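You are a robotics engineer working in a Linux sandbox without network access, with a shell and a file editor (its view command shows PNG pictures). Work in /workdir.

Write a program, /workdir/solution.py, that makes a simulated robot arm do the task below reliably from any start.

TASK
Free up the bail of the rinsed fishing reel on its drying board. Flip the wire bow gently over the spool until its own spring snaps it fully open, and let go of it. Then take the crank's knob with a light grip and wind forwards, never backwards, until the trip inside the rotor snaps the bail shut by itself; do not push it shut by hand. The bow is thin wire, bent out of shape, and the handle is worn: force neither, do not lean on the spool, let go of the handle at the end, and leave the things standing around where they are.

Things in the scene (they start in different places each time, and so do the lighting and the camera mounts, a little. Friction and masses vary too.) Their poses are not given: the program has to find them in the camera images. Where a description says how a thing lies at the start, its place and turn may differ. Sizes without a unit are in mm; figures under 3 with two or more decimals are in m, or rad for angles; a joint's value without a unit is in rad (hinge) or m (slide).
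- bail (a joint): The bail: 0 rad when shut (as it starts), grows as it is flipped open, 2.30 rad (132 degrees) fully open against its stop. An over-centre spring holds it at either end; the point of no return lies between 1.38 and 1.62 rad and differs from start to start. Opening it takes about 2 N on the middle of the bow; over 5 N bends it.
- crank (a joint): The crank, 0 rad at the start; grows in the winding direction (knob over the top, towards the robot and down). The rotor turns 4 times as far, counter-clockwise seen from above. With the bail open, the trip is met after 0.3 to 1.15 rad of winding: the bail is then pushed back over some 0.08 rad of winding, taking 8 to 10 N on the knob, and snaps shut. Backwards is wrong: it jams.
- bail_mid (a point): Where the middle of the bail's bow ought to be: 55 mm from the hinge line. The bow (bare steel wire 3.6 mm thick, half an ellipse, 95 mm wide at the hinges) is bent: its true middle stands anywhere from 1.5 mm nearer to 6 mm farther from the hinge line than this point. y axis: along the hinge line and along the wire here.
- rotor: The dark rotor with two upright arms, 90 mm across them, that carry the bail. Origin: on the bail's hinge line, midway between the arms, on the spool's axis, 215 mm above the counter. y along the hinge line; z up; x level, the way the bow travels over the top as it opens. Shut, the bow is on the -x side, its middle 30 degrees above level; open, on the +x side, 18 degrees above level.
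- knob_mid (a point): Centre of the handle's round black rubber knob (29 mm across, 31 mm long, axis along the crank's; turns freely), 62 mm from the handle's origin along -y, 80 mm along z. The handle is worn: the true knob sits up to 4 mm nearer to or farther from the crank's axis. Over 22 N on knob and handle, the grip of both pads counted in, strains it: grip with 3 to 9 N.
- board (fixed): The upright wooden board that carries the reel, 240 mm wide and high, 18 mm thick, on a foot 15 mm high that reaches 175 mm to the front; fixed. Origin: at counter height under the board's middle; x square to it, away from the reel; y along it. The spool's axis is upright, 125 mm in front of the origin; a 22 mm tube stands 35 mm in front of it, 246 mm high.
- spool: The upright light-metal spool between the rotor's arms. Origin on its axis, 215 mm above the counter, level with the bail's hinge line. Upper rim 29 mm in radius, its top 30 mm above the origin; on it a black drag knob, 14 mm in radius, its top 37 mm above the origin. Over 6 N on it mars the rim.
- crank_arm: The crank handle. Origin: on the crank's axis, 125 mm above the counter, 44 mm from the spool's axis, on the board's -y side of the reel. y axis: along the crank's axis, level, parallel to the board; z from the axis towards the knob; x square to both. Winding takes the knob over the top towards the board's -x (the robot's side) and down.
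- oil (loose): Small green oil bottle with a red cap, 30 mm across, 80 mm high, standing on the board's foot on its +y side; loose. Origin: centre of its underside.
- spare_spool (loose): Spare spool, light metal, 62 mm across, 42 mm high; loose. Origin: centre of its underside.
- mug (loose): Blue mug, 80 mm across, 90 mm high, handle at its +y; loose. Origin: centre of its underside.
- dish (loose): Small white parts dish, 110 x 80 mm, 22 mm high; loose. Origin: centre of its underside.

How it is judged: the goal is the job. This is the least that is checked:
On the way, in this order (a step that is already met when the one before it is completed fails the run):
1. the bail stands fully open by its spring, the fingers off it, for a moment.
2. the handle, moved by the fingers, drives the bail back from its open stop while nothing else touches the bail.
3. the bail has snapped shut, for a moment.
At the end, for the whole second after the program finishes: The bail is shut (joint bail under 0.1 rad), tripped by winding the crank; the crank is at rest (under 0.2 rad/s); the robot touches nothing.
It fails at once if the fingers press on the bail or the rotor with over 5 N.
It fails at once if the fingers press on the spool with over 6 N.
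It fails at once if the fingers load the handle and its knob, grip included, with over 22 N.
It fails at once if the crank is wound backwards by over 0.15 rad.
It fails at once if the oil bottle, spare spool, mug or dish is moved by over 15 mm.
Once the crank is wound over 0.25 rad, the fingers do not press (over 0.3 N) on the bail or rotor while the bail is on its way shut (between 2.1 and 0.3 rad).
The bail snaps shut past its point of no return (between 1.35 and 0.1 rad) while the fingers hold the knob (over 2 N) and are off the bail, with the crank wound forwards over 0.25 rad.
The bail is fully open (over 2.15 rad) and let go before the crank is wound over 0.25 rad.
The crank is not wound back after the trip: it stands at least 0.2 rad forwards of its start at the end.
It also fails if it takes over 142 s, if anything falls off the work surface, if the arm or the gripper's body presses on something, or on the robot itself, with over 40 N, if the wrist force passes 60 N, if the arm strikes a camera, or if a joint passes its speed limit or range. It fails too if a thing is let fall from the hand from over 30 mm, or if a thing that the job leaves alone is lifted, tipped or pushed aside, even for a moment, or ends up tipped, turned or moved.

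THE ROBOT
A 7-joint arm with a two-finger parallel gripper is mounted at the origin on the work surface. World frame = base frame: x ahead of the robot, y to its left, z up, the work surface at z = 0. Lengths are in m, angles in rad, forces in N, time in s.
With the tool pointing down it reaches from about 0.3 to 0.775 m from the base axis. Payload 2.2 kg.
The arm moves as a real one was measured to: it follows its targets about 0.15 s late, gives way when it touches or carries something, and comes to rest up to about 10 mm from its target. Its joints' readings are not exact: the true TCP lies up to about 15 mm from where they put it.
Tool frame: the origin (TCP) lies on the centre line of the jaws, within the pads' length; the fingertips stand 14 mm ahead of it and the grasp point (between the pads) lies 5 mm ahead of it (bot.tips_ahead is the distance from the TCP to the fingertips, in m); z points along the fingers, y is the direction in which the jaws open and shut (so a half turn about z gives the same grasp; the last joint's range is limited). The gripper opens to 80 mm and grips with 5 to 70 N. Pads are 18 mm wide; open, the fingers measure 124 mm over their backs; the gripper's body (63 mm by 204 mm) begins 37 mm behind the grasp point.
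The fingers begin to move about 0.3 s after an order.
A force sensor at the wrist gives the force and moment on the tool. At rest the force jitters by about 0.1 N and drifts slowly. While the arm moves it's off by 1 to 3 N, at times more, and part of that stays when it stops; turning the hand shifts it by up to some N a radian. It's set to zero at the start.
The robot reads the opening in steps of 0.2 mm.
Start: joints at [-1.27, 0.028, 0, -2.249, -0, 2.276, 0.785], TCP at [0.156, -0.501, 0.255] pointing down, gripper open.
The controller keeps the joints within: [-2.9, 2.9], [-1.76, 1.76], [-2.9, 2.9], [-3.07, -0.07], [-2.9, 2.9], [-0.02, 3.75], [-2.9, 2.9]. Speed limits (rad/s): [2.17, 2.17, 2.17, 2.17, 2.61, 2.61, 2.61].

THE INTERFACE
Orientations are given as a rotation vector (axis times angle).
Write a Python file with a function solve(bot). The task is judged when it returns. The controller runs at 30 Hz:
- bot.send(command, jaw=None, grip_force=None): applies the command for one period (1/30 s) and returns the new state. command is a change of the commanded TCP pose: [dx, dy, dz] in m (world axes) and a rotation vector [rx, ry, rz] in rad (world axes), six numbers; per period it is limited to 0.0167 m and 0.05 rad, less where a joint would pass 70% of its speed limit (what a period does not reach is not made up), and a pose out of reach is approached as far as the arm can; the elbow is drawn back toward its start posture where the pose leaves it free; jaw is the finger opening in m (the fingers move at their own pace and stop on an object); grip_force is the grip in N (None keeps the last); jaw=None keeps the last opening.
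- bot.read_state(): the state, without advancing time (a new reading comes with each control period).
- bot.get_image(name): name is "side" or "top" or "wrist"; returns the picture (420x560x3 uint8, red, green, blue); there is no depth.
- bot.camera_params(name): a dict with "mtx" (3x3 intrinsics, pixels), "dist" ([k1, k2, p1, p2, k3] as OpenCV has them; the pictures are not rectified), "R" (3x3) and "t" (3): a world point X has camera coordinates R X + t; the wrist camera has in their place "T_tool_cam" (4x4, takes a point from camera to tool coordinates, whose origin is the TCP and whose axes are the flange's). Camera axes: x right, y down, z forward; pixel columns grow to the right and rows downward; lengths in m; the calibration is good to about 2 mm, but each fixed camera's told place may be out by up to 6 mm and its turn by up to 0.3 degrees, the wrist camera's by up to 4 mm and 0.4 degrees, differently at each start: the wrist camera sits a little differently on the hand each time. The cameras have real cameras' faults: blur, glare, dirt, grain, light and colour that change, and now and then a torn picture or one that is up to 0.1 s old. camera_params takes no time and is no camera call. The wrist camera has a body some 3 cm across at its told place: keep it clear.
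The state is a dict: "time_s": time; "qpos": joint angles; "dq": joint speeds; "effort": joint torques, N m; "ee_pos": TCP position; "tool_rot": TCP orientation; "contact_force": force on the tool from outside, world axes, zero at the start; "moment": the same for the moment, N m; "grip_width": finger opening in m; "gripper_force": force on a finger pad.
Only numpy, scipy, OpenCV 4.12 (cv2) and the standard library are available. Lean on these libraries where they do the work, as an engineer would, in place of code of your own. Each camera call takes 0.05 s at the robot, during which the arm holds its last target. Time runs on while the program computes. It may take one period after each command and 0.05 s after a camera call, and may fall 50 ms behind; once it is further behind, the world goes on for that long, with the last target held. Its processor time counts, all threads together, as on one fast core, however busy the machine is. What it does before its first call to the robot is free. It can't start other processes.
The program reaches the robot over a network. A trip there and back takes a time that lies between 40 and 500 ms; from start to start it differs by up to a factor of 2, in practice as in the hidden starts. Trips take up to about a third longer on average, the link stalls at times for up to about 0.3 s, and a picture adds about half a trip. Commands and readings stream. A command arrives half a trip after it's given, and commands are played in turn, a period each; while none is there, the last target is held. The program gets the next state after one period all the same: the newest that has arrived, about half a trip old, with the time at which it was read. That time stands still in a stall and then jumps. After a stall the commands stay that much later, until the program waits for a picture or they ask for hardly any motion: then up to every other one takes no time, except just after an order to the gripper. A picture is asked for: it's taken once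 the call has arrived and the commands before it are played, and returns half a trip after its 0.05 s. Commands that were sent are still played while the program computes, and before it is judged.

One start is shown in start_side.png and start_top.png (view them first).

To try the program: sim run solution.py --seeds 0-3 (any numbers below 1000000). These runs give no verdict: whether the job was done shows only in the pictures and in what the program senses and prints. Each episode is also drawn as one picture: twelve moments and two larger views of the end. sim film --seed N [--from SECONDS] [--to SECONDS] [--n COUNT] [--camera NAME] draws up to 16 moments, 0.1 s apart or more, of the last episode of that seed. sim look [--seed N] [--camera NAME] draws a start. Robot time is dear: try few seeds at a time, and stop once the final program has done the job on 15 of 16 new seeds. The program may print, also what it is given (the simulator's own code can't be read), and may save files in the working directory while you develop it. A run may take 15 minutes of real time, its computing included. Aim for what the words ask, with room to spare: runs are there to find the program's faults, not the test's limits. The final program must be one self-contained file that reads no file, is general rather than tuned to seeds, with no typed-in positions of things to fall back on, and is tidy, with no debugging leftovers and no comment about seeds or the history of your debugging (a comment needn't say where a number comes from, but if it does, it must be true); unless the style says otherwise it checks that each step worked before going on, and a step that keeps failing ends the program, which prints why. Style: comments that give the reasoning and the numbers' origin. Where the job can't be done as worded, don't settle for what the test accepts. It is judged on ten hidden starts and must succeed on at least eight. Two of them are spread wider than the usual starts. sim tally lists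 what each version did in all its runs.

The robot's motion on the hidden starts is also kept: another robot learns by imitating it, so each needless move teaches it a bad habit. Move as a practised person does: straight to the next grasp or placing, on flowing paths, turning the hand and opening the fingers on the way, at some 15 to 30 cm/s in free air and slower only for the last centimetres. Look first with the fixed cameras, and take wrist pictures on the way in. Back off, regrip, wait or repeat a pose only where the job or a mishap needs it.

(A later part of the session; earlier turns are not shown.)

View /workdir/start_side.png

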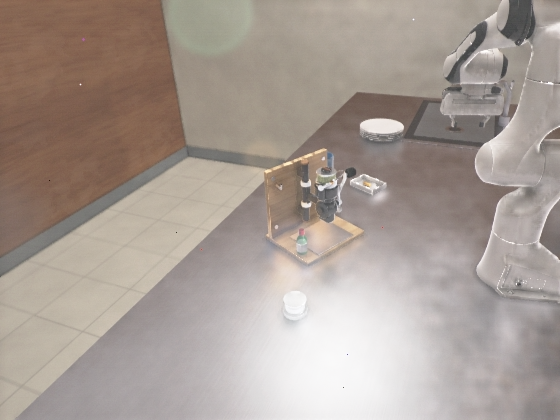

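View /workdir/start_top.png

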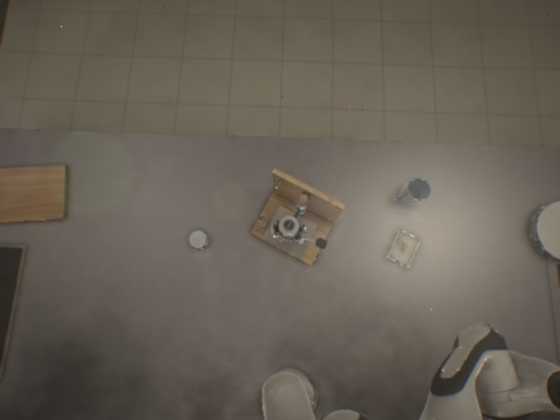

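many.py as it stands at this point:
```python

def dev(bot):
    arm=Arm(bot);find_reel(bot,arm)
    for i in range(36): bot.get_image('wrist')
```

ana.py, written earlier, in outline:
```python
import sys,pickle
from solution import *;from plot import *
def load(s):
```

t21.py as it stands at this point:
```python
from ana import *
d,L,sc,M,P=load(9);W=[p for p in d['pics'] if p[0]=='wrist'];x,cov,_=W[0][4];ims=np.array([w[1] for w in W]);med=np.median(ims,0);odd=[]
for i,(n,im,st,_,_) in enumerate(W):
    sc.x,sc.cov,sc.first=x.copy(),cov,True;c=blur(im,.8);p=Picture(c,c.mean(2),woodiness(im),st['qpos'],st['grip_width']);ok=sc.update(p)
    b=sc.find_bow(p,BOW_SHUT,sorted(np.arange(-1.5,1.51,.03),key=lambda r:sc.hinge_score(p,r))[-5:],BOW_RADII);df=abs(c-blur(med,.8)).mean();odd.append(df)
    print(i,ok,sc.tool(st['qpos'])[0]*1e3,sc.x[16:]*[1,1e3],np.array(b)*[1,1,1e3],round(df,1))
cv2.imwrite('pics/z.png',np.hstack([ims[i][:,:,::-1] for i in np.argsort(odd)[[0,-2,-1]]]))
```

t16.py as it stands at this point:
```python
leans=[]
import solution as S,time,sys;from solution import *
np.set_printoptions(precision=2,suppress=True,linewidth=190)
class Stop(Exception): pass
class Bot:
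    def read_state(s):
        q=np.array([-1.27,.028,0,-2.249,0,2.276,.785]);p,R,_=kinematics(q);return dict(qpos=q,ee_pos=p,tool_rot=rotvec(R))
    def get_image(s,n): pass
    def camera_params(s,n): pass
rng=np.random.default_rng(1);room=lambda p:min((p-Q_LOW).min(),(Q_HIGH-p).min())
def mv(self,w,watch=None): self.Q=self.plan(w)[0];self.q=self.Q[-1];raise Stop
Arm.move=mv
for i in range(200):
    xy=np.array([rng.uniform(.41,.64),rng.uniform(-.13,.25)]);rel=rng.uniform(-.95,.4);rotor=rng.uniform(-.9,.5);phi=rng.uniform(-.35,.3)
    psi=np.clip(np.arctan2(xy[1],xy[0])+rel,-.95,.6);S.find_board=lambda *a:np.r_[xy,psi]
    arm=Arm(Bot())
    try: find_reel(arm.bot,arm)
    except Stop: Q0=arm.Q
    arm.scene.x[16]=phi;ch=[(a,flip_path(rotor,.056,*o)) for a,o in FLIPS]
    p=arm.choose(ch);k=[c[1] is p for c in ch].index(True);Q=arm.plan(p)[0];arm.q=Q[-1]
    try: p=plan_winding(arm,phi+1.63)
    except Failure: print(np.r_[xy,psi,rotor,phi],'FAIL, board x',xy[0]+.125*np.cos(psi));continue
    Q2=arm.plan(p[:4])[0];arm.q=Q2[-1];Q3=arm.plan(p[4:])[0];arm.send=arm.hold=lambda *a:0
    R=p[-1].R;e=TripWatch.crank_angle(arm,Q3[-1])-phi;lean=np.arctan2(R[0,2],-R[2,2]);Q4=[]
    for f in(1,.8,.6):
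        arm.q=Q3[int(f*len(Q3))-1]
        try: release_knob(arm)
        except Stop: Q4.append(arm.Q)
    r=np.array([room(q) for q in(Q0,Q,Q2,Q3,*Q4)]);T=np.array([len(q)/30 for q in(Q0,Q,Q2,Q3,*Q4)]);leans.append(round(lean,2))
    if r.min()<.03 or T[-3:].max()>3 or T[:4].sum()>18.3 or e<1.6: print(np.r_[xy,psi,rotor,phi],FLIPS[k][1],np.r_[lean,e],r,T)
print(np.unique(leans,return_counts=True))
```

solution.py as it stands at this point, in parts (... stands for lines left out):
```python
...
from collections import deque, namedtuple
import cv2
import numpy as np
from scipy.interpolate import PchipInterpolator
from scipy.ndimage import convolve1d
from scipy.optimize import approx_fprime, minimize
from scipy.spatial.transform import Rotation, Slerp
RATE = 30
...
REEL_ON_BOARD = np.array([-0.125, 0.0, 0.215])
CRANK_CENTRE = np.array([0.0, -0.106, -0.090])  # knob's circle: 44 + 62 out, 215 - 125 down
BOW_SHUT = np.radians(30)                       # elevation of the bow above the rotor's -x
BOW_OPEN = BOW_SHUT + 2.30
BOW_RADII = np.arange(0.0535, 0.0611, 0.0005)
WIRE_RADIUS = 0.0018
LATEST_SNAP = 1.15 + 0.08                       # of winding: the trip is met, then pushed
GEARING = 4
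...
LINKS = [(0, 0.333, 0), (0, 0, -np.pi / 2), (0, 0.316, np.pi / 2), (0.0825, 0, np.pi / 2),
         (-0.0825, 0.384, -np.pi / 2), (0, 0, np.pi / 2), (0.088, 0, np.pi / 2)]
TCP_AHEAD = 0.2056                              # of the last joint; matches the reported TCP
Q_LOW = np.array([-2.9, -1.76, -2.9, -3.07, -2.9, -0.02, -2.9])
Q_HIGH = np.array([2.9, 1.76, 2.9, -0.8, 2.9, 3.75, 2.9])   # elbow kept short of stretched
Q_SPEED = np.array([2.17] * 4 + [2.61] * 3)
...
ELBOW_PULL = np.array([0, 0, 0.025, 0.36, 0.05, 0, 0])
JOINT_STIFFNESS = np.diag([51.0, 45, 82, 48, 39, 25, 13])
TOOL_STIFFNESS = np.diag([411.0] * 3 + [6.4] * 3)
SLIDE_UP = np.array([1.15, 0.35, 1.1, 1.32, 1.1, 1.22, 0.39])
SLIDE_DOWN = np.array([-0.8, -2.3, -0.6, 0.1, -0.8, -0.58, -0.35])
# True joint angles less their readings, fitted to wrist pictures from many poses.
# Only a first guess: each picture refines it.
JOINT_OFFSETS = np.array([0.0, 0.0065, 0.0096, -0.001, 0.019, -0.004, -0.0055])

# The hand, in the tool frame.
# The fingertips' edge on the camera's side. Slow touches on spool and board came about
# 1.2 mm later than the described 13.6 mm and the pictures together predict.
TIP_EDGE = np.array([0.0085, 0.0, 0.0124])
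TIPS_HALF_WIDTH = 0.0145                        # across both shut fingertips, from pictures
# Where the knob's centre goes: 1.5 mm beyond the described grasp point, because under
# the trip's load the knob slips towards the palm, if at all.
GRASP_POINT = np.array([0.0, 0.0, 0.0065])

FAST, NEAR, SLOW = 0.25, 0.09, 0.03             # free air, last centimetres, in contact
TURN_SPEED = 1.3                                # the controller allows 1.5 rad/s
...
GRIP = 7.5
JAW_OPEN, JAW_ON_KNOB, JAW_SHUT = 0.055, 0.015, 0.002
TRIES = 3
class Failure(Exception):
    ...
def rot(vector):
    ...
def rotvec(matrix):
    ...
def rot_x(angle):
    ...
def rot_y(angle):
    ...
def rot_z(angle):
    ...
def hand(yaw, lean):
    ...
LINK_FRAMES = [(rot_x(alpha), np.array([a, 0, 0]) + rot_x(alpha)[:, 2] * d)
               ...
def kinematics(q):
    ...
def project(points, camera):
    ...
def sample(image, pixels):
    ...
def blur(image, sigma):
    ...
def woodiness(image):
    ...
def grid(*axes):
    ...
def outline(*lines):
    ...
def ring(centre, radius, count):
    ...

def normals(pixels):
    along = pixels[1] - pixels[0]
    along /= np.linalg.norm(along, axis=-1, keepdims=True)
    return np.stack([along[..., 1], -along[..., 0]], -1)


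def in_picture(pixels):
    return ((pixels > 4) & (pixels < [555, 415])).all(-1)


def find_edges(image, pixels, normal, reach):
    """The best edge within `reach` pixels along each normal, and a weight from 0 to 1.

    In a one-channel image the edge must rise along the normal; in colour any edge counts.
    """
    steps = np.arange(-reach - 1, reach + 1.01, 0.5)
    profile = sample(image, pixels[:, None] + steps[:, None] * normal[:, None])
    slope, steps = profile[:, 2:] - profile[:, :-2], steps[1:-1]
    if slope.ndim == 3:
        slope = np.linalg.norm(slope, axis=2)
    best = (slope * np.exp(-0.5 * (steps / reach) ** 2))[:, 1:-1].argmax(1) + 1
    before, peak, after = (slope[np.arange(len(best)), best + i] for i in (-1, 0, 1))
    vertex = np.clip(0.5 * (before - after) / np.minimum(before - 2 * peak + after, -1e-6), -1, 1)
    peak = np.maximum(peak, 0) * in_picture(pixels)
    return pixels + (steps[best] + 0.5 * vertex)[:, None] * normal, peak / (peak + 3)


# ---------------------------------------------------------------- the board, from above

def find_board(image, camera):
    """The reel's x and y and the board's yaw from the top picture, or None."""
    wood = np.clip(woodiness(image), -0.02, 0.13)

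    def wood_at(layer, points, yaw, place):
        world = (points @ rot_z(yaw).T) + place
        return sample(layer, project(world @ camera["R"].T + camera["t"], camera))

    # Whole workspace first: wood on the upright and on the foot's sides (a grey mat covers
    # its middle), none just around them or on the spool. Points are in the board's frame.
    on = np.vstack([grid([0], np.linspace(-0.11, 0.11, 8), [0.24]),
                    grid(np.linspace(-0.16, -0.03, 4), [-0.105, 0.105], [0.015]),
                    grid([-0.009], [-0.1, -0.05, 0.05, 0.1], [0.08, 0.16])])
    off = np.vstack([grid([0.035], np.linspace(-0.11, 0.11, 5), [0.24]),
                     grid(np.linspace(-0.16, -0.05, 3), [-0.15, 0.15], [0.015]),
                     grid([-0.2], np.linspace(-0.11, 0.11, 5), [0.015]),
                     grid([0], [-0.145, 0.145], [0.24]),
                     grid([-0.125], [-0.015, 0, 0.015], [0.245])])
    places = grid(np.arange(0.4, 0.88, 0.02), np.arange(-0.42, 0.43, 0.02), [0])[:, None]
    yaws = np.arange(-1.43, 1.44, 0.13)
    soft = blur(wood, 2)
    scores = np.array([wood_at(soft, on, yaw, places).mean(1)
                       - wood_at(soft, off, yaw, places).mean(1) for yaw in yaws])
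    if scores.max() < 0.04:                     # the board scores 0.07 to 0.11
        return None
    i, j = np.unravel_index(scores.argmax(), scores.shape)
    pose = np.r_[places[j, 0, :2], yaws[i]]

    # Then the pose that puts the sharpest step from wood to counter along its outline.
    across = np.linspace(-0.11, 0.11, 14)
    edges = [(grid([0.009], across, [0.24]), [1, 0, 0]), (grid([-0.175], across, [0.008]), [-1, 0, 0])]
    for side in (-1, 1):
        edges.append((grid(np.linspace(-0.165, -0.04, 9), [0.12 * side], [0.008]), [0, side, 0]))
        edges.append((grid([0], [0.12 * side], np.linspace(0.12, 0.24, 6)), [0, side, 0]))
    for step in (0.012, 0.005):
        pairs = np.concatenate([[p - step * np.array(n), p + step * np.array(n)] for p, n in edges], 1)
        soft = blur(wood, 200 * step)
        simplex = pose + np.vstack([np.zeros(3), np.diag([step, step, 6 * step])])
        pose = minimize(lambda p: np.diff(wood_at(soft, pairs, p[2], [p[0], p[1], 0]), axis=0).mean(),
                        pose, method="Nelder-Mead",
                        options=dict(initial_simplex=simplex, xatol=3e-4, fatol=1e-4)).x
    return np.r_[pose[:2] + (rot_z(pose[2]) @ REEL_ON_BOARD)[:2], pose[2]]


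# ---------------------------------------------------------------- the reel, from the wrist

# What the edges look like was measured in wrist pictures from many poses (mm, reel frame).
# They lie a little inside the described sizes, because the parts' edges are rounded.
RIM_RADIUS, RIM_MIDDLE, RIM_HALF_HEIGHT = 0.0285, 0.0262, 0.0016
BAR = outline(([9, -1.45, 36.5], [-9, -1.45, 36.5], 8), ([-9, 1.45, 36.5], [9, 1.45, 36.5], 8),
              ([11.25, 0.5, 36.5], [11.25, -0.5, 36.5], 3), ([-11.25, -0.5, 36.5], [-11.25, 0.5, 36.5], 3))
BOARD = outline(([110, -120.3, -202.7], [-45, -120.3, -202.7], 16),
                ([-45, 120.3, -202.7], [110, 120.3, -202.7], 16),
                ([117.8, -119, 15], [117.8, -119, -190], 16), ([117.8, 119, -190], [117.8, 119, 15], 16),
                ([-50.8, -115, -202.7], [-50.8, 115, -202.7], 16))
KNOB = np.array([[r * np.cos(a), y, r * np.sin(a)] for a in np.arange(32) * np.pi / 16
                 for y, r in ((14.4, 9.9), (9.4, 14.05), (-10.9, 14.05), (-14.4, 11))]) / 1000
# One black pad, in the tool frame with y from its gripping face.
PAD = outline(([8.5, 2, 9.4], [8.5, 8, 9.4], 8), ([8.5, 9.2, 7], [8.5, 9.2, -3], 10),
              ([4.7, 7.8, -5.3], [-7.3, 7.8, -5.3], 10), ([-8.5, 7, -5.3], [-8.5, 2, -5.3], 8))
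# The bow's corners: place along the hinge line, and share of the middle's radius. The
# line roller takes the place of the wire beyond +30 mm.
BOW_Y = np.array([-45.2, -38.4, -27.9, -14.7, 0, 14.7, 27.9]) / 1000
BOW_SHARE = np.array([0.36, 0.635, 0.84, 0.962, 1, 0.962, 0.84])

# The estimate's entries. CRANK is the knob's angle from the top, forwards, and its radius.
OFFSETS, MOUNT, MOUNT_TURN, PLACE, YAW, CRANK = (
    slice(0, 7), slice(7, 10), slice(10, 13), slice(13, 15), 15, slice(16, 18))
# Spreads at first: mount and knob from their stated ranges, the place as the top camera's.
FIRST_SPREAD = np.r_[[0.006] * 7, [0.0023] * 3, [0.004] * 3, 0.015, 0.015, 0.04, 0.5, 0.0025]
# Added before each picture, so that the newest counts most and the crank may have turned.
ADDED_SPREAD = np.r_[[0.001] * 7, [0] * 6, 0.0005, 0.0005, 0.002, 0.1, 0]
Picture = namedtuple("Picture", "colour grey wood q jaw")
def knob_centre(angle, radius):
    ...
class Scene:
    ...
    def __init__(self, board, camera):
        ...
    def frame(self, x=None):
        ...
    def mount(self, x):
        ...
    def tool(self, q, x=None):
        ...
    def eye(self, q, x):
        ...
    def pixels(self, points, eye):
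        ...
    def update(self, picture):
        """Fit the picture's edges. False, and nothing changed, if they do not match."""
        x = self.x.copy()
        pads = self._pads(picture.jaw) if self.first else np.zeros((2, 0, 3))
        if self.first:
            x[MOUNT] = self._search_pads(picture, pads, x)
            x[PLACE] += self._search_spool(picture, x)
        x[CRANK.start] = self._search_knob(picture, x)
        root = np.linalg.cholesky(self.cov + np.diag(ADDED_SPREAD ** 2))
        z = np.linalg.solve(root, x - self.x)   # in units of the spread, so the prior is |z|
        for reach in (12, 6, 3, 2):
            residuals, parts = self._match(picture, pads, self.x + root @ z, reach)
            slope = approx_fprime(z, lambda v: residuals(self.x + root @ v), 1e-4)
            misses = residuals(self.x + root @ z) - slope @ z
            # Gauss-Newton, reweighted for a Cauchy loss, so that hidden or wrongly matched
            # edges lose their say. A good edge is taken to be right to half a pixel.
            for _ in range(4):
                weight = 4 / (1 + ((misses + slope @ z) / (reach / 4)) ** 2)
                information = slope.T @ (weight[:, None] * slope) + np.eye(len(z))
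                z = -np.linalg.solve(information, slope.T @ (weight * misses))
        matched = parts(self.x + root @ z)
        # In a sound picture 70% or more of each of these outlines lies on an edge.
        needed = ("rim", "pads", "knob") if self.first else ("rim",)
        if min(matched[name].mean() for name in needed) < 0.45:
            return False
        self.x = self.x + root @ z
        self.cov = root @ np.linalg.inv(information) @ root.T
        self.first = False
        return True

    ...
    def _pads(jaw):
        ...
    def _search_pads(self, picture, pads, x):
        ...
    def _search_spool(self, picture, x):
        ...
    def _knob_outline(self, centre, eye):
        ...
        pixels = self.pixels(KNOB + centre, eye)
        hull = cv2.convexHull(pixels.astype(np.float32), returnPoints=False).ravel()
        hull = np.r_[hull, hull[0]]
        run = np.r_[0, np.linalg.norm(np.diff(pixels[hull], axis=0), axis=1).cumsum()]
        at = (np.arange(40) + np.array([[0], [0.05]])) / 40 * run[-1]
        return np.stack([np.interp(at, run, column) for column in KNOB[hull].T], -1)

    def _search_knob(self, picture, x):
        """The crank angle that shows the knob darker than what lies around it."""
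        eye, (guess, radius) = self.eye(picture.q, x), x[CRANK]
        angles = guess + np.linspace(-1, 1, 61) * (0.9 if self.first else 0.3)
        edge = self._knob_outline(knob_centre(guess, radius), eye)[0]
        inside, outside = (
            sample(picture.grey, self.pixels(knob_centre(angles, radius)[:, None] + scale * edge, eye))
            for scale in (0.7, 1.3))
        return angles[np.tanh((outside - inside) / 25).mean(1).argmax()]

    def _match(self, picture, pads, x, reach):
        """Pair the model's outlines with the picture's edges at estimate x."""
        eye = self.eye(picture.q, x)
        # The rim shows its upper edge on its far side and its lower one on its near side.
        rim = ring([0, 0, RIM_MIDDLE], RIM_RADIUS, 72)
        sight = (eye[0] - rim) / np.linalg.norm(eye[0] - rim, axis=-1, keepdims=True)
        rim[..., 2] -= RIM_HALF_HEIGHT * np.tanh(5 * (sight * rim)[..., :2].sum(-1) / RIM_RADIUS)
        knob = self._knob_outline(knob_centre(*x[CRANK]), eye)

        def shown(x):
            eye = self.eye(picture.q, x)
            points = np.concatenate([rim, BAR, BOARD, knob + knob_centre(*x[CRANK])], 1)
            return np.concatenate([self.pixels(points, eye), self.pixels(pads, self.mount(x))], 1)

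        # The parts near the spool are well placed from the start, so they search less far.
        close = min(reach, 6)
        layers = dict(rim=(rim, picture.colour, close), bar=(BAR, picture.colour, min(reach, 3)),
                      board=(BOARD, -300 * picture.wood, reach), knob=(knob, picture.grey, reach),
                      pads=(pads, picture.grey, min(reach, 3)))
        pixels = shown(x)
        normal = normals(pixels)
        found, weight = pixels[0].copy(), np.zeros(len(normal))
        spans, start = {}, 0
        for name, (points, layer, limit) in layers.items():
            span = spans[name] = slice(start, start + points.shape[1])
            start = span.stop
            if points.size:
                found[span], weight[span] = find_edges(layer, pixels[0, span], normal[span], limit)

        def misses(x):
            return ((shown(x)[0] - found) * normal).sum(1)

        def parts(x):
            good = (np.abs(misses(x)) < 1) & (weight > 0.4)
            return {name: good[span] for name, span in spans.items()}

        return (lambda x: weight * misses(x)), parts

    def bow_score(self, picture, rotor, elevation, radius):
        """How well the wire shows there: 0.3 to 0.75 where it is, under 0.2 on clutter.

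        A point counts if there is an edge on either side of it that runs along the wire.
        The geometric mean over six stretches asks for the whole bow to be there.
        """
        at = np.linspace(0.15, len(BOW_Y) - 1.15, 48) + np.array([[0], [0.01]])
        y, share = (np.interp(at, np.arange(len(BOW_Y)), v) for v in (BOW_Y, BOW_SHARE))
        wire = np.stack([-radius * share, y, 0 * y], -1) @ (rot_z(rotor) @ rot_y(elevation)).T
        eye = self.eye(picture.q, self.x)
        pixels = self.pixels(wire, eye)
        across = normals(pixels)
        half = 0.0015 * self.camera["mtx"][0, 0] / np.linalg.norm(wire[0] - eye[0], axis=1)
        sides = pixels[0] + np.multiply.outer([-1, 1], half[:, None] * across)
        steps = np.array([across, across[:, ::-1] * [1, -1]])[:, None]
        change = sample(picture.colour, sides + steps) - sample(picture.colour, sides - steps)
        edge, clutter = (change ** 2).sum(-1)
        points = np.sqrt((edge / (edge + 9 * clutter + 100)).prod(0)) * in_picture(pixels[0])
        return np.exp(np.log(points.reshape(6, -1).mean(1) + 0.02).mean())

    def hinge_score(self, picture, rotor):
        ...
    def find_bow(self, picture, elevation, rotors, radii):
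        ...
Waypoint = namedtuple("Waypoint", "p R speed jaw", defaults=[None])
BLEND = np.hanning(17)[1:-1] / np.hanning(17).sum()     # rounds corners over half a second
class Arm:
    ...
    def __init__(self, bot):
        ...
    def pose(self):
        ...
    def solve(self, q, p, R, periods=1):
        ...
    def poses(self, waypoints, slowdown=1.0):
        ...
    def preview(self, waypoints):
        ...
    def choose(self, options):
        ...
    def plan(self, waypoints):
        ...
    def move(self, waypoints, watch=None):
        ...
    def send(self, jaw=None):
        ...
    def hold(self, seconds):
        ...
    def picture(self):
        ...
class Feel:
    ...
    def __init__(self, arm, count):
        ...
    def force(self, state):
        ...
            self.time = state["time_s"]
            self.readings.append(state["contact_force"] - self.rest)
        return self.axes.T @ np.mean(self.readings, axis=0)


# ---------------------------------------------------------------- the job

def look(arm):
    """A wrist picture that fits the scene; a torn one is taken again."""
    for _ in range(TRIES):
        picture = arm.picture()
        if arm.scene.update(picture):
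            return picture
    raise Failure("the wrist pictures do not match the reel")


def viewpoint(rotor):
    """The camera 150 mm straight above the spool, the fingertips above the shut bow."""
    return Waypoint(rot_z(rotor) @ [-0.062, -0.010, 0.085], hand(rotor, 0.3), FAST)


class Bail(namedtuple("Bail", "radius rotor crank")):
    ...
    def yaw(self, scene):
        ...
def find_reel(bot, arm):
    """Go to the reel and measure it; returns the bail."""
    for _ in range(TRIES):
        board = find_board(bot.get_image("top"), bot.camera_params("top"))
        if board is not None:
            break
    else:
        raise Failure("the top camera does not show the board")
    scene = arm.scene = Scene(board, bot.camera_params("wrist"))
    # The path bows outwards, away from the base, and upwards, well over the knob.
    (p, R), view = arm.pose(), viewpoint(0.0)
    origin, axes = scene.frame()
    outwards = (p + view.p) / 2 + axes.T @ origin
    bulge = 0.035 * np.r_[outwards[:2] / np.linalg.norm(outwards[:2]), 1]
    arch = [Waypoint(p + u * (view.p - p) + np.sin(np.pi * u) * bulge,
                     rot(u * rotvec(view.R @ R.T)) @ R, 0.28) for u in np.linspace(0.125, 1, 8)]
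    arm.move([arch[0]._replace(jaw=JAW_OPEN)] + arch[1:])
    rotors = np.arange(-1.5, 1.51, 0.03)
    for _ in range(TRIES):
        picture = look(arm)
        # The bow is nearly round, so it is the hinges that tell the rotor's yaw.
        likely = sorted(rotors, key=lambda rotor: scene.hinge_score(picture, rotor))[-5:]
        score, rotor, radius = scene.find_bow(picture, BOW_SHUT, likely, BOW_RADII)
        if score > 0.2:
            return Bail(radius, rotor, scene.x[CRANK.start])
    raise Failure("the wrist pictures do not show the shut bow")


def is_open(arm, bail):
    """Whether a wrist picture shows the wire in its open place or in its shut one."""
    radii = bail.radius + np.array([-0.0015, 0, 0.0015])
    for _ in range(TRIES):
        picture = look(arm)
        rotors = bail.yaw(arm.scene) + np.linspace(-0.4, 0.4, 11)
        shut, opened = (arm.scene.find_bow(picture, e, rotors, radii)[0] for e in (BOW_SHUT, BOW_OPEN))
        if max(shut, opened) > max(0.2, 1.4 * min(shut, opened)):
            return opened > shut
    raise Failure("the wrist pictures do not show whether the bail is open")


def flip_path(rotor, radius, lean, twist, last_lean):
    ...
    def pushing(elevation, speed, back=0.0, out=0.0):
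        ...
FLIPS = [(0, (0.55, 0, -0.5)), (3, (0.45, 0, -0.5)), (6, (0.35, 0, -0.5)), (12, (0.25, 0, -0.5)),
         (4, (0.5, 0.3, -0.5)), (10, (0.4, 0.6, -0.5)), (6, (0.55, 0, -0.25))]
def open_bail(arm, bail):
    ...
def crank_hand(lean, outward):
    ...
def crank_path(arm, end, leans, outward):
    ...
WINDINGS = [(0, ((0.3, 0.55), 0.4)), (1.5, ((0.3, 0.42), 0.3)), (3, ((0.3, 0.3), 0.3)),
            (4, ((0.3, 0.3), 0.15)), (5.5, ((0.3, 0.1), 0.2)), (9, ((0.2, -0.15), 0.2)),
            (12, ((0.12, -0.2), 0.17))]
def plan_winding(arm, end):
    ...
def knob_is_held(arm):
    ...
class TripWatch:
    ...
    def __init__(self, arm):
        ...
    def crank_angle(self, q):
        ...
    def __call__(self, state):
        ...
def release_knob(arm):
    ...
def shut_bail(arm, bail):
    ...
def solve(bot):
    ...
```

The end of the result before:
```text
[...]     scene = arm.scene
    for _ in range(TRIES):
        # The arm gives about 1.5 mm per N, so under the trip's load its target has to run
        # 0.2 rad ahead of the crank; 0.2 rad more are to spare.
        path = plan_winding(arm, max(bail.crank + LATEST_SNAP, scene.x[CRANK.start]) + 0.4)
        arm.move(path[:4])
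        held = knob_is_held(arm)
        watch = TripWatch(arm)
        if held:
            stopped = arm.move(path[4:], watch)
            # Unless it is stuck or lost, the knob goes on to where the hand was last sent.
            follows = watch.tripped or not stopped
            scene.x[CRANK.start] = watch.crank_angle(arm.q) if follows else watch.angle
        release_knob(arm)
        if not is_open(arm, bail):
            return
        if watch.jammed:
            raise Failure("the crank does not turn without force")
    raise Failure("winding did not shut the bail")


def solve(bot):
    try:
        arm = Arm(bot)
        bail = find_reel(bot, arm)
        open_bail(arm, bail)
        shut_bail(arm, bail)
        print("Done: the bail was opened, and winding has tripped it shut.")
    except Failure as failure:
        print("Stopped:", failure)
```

```bash
cd /workdir; python3 - <<'E'
exec(open('ed.py').read())
rep('''def in_picture(pixels):
    return ((pixels > 4) & (pixels < [555, 415])).all(-1)
''','''def in_view(pixels, lowest=310):
    """Inside the wrist picture; by default above the fingers, which begin near row 320."""
    return ((pixels > 4) & (pixels < [555, lowest])).all(-1)
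''')
rep("peak = np.maximum(peak, 0) * in_picture(pixels)","peak = np.maximum(peak, 0)")
rep("* in_picture(pixels[0])","* in_view(pixels[0], 415)")
rep('''find_edges(layer, pixels[0, span], normal[span], limit)
''','''find_edges(layer, pixels[0, span], normal[span], limit)
            if name != "pads":
                weight[span] *= in_view(pixels[0, span])
''')
between("    def _search_knob","    def _match",'''    def _search_knob(self, picture, x):
        """The crank angle that shows the knob darker than what lies around it.

        The angle stays as it was if less than half of such an outline is in view.
        """
        eye, (guess, radius) = self.eye(picture.q, x), x[CRANK]
        angles = guess + np.linspace(-1, 1, 61) * (0.9 if self.first else 0.3)
        edge = self._knob_outline(knob_centre(guess, radius), eye)[0]
        inside, outside = (self.pixels(knob_centre(angles, radius)[:, None] + scale * edge, eye)
                           for scale in (0.7, 1.3))
        contrast = np.tanh((sample(picture.grey, outside) - sample(picture.grey, inside)) / 15)
        scores = (contrast * in_view(outside)).mean(1)
        return angles[scores.argmax()] if self.first or scores.max() > 0.5 else guess

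''')
rep("        # In a sound picture 70% or more of each of these outlines lies on an edge.\n","        # In a sound picture half or more of each of these outlines lies on an edge.\n")
rep("for name in needed) < 0.45","for name in needed) < 0.4")
between("def look(arm):","def viewpoint","")
rep('''        picture = look(arm)
        # The bow''','''        picture = arm.picture()
        if not scene.update(picture):
            continue
        # The bow''')
rep("        if score > 0.2:","        if score > FAINTEST_WIRE:")
rep('raise Failure("the wrist pictures do not show the shut bow")','raise Failure("the wrist pictures do not show the reel with its bail shut")')
rep('''        picture = look(arm)
        rotors''','''        picture = arm.picture()
        arm.scene.update(picture)               # if it does not fit, the last estimate serves
        rotors''')
rep("max(0.2, 1.4 * min","max(FAINTEST_WIRE, 1.4 * min")
rep("0.3 to 0.75 where it is, under 0.2 on clutter.","about 0.35 to 0.75 where it is, 0.1 elsewhere.")
rep("BOW_SHARE = np.array([0.36, 0.635, 0.84, 0.962, 1, 0.962, 0.84])\n","BOW_SHARE = np.array([0.36, 0.635, 0.84, 0.962, 1, 0.962, 0.84])\nFAINTEST_WIRE = 0.15                            # see Scene.bow_score\n")
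rep('''Slow touches on spool and board came about
# 1.2 mm later than the described 13.6 mm and the pictures together predict.''','''Slow touches on rim and board came 1 to
# 1.7 mm later than the pictures predict for the described 13.6 mm, hence 12.4.''')
rep('''# What the edges look like was measured in wrist pictures from many poses (mm, reel frame).
# They lie a little inside the described sizes, because the parts' edges are rounded.''','''# Where the visible edges lie was measured in wrist pictures from many poses; it is up to
# 3 mm off the described sizes. Reel frame: spool rim, orange bar on the drag knob, board.''')
rep("KNOB = np.array([[r","# The knob about its centre, as four rings (place along its axis, radius).\nKNOB = np.array([[r")
save()
E
cat > t22.py <<'E'
from ana import *
for s in (1,3,6,7,10,11,12,15):
    d,L,sc,M,P=load(s);W=[p for p in d['pics'] if p[0]=='wrist'];o=[]
    for i,(n,im,st,_,(x,cov,first)) in enumerate(W):
        sc.x,sc.cov,sc.first=x.copy(),cov,first;c=blur(im,.8);p=Picture(c,c.mean(2),woodiness(im),st['qpos'],st['grip_width']);a=sc.tool(st['qpos'])[0];ok=sc.update(p)
        old=W[i+1][4][0] if i+1<len(W) else d['x']
        o.append(f"{ok} crank {x[16]:.3f}->{sc.x[16]:.3f} shift {(sc.tool(st['qpos'])[0]-a)*1e3}")
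    print(s,' | '.join(o))
E
python3 t22.py
for i in $(seq 100 159); do f=$(sim look --seed $i --camera top | awk '{print $2}'); mv $f data/top_$i.png; done
cat > t23.py <<'E'
import solution as S;from solution import *;import pickle
tp=pickle.load(open('data/s0.pkl','rb'))['top_p'];ims=[]
src=open('solution.py').read().replace("    i, j = np.unravel","    global SC;SC=scores.max()\n    i, j = np.unravel");G={};exec(src,G);out=[]
for i in range(100,160):
    im=cv2.imread(f'data/top_{i}.png');b=G['find_board'](im[:,:,::-1],tp);out.append(np.r_[b,G['SC']])
    pr=lambda P:project((np.array(P)@rot_z(b[2]).T+[b[0],b[1],.215])@tp['R'].T+tp['t'],tp);c=pr([0.03,0,-.03]).astype(int)-55
    v=cv2.resize(im[c[1]:c[1]+110,c[0]:c[0]+110],(176,176),interpolation=cv2.INTER_CUBIC)
    for q in pr([[0,0,.037],[-.05,.12,-.2],[-.05,-.12,-.2],[.134,.12,.025],[.134,-.12,.025]]): cv2.circle(v,tuple(((q-c+.5)*1.6).astype(int)),2,(0,0,255),-1)
    ims.append(v)
out=np.array(out);print(out.min(0),out.max(0),np.sort(out[:,3])[:6]);cv2.imwrite('pics/z.png',np.vstack([np.hstack(ims[i*10:i*10+10]) for i in range(6)]))
E
python3 t23.py
```

View /workdir/pics/z.png

```text
1 True crank 0.000->-0.100 shift [-3.05  8.06 -0.51] | True crank -0.100->-0.112 shift [1.3  1.54 0.25] | True crank 0.849->0.859 shift [-1.9  -0.5  -1.23]
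3 True crank 0.000->-0.203 shift [ 1.14 -6.94 -2.  ] | True crank -0.203->-0.205 shift [-0.28  0.8  -0.46] | True crank 0.145->0.104 shift [-0.78  1.29 -0.45] | True crank 1.375->1.358 shift [ 0.28  1.61 -0.08]
6 True crank 0.000->-0.258 shift [-3.18 -4.59 -0.74] | True crank -0.258->-0.261 shift [-0.19  2.22 -0.7 ] | True crank 0.712->0.712 shift [-1.34  0.61  0.12]
7 True crank 0.000->-0.042 shift [-1.08 -6.34 -2.28] | True crank -0.042->-0.042 shift [-0.28  0.89  0.09] | True crank -0.042->-0.043 shift [-0.22  0.04 -0.14] | True crank 1.160->1.131 shift [-1.23  1.26 -0.3 ]
10 True crank 0.000->-0.197 shift [-1.25 -4.68 -0.6 ] | True crank -0.197->-0.199 shift [-0.25  1.44 -1.41] | True crank 1.317->1.301 shift [-1.11  0.34  0.49]
11 True crank 0.000->-0.075 shift [ -3.3  -10.02  -1.72] | True crank -0.075->-0.073 shift [-2.18  1.77 -0.81] | True crank 0.840->0.815 shift [-0.88  0.64  0.19]
12 True crank 0.000->0.111 shift [-0.44  0.41 -1.71] | True crank 0.111->0.105 shift [-0.69  1.33  0.21] | True crank 1.416->1.412 shift [-0.71 -0.18  0.34]
15 True crank 0.000->-0.115 shift [-0.16 -0.95 -0.68] | True crank -0.115->-0.127 shift [ 0.32  1.38 -0.53] | True crank 1.263->1.248 shift [-1.93  0.03  0.57]
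[ 0.42532118 -0.18049008 -0.69057441  0.05400923] [0.61766106 0.17123314 0.6639568  0.11438318] [0.05400923 0.06154976 0.06725682 0.07028656 0.07465797 0.07622959]
```

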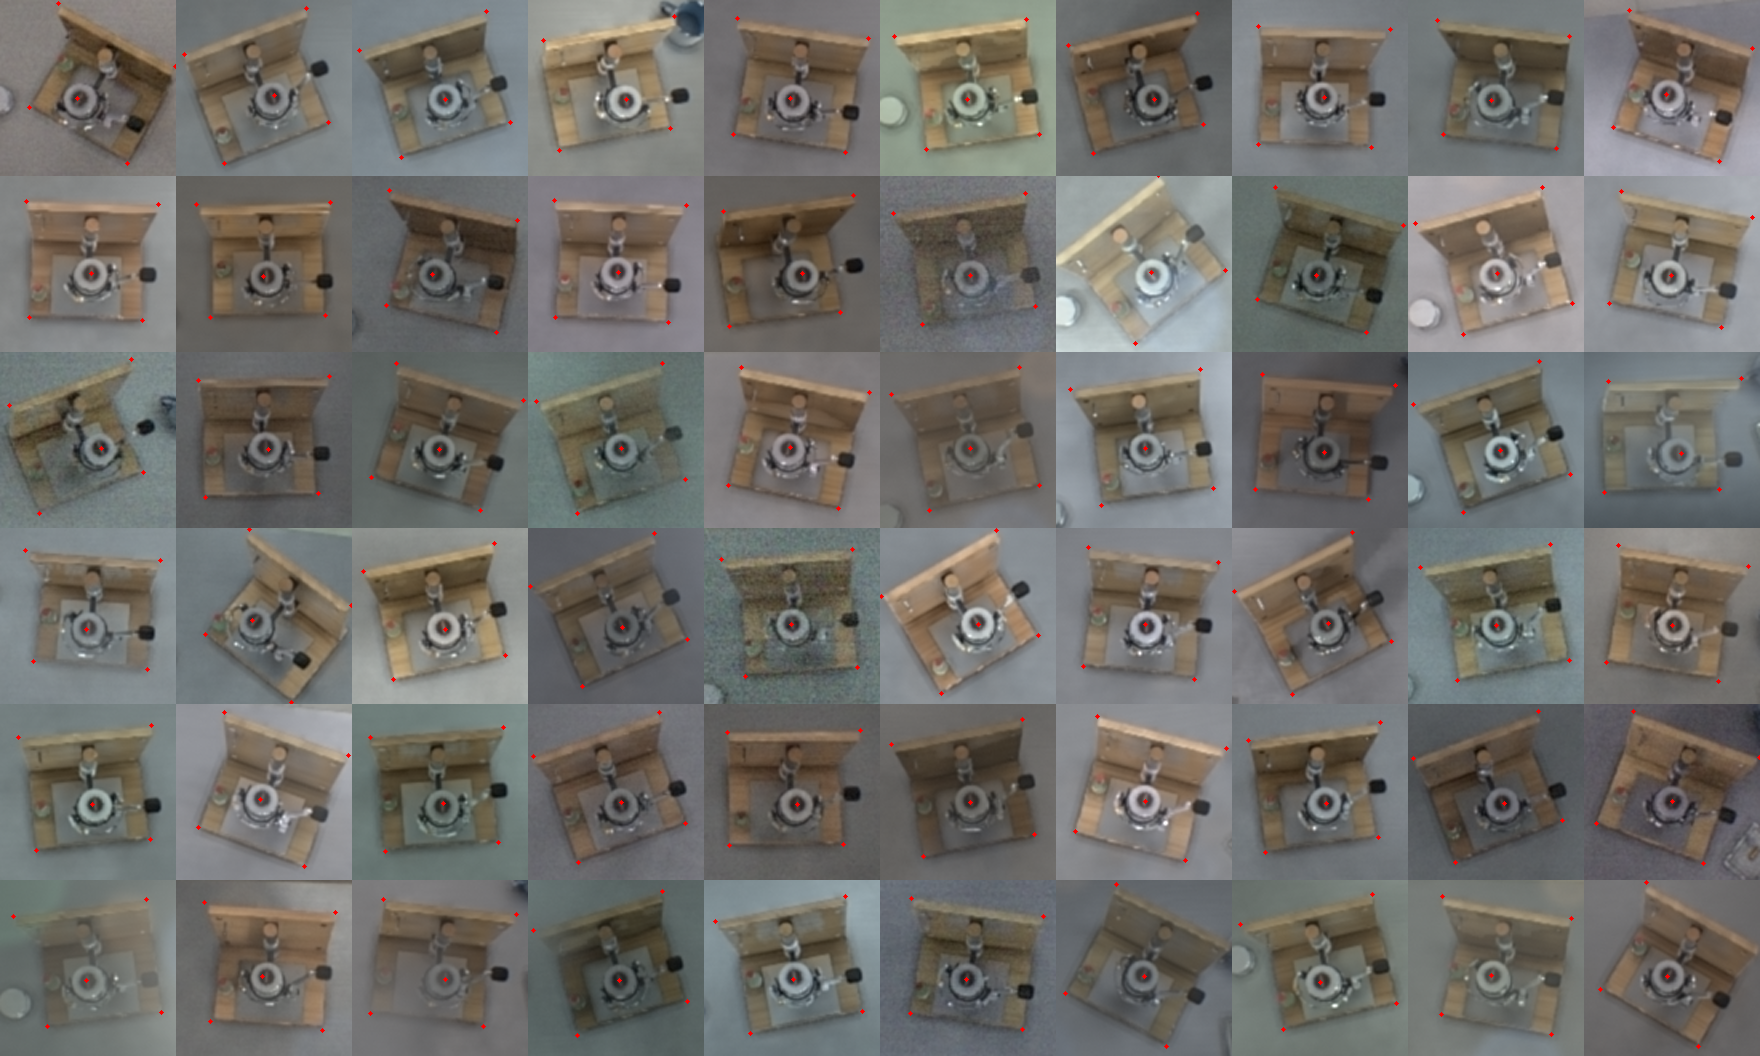

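```bash
cd /workdir; python3 - <<'E'
exec(open('ed.py').read())
rep("if scores.max() < 0.04:                     # the board scores 0.07 to 0.11","if scores.max() < 0.025:                    # the board scores 0.05 (in haze) to 0.11")
save()
E
cat >> t23.py <<'E'
np.set_printoptions(precision=2,suppress=True,linewidth=170);rows=[]
for i,b in zip(range(100,160),out):
    im=blur(cv2.imread(f'data/top_{i}.png'),3);bl=(im[...,0]-im[...,2])/(im.sum(2)+30);P=grid(np.arange(.3,.85,.01),np.arange(-.6,.1,.01),[.06])
    m=P[sample(bl,project(P@tp['R'].T+tp['t'],tp)).argmax()];rows.append(np.r_[i,b[:3],b[2]-np.arctan2(b[1],b[0]),m[:2],(rot_z(-b[2])@(m-np.r_[b[:2],0]))[:2]])
rows=np.array(rows);print(rows.min(0),rows.max(0));print(rows[np.argsort(np.hypot(rows[:,-2]+.17,rows[:,-1]+.15))[:5]]);print(rows[np.argsort(rows[:,1])[:5]]);print(rows[np.argsort(rows[:,4])[[0,1,2,-3,-2,-1]]])
E
python3 t23.py
sed -i 's/rng.uniform(-.13,.25)\]);rel=rng.uniform(-.95,.4);rotor=rng.uniform(-.9,.5)/rng.uniform(-.24,.24)]);rel=rng.uniform(-.95,.95);rotor=rng.uniform(-.9,.9)/; s/-.95,.6)/-.9,.9)/; s/T\[:4\].sum()>18.3/T[:4].sum()>19.3/' t16.py; OMP_NUM_THREADS=1 python3 t16.py
```

```text
[ 0.42532118 -0.18049008 -0.69057441  0.05400923] [0.61766106 0.17123314 0.6639568  0.11438318] [0.05400923 0.06154976 0.06725682 0.07028656 0.07465797 0.07622959]
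[100.     0.43  -0.18  -0.69  -0.87   0.54  -0.49  -0.11  -0.6 ] [159.     0.62   0.17   0.66   0.64   0.78   0.     0.42  -0.18]
[[120.     0.54  -0.17   0.35   0.64   0.67  -0.42   0.04  -0.28]
 [139.     0.56  -0.05  -0.19  -0.1    0.58  -0.33   0.07  -0.27]
 [135.     0.51   0.02   0.51   0.48   0.64  -0.39  -0.09  -0.42]
 [150.     0.48   0.17   0.1   -0.24   0.61   0.     0.11  -0.18]
 [147.     0.5   -0.06   0.11   0.23   0.59  -0.41   0.05  -0.36]]
[[157.     0.43   0.16   0.2   -0.16   0.67  -0.32   0.14  -0.52]
 [130.     0.44   0.07  -0.1   -0.26   0.65  -0.38   0.25  -0.43]
 [129.     0.45  -0.17   0.     0.37   0.65  -0.46   0.2   -0.29]
 [133.     0.46   0.05   0.39   0.28   0.54  -0.42  -0.1   -0.47]
 [153.     0.47   0.08   0.28   0.12   0.69  -0.37   0.09  -0.49]]
[[131.     0.62   0.11  -0.69  -0.87   0.67  -0.49   0.42  -0.43]
 [100.     0.48   0.13  -0.53  -0.8    0.67  -0.36   0.41  -0.32]
 [112.     0.54   0.16  -0.26  -0.56   0.76  -0.35   0.35  -0.44]
 [103.     0.48  -0.13   0.16   0.43   0.67  -0.32   0.16  -0.22]
 [135.     0.51   0.02   0.51   0.48   0.64  -0.39  -0.09  -0.42]
 [120.     0.54  -0.17   0.35   0.64   0.67  -0.42   0.04  -0.28]]
[ 0.58  0.02 -0.39 -0.61  0.28] (0.55, 0, -0.5) [0.55 1.63] [0.51 0.24 0.53 0.12 0.13 0.19 0.39] [2.8  7.27 3.03 4.87 3.1  3.03 2.1 ]
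[ 0.57  0.14 -0.35  0.54 -0.23] (0.45, 0, -0.5) [0.53 1.63] [0.42 0.44 0.59 0.17 0.17 0.36 0.38] [3.13 7.07 2.37 4.87 4.3  4.17 1.57]
[ 0.58 -0.03 -0.6   0.73 -0.34] (0.45, 0, -0.5) [0.5  1.63] [0.55 0.46 0.64 0.39 0.35 0.37 0.41] [2.73 7.63 2.33 4.87 3.03 2.47 1.37]
[ 0.5  -0.23 -0.9  -0.51 -0.08] (0.55, 0, -0.5) [0.55 1.63] [0.56 0.28 0.51 0.12 0.12 0.29 0.3 ] [2.07 7.17 2.97 4.87 3.47 2.4  1.6 ]
[ 0.42  0.07 -0.7  -0.78 -0.3 ] (0.5, 0.3, -0.5) [0.12 0.73] [0.23 0.24 0.16 0.02 0.02 0.04 0.08] [2.77 7.1  2.27 2.43 1.23 1.2  1.23]
[ 0.56 -0.07 -0.67 -0.58 -0.3 ] (0.55, 0, -0.5) [0.51 1.63] [0.54 0.17 0.55 0.29 0.29 0.3  0.34] [2.57 7.23 3.1  4.87 3.27 2.8  1.4 ]
[ 0.57  0.18 -0.13  0.3   0.25] (0.45, 0, -0.5) [0.55 1.63] [0.41 0.31 0.62 0.17 0.18 0.23 0.46] [3.23 6.87 2.5  4.87 3.03 2.6  2.03]
[ 0.47 -0.14 -0.61 -0.67 -0.04] (0.55, 0, -0.5) [0.55 1.63] [0.35 0.34 0.39 0.14 0.14 0.14 0.16] [2.2  7.23 2.87 4.87 2.57 3.23 1.33]
(array([-0.2 , -0.18, -0.17, -0.15, -0.14,  0.1 ,  0.11,  0.12,  0.13,  0.3 ,  0.4 ,  0.42,  0.5 ,  0.51,  0.52,  0.53,  0.54,  0.55]), array([ 5,  1,  1,  5,  1, 17,  1,  2,  1, 14,  1,  3, 13, 12, 11, 10, 14, 88]))
```

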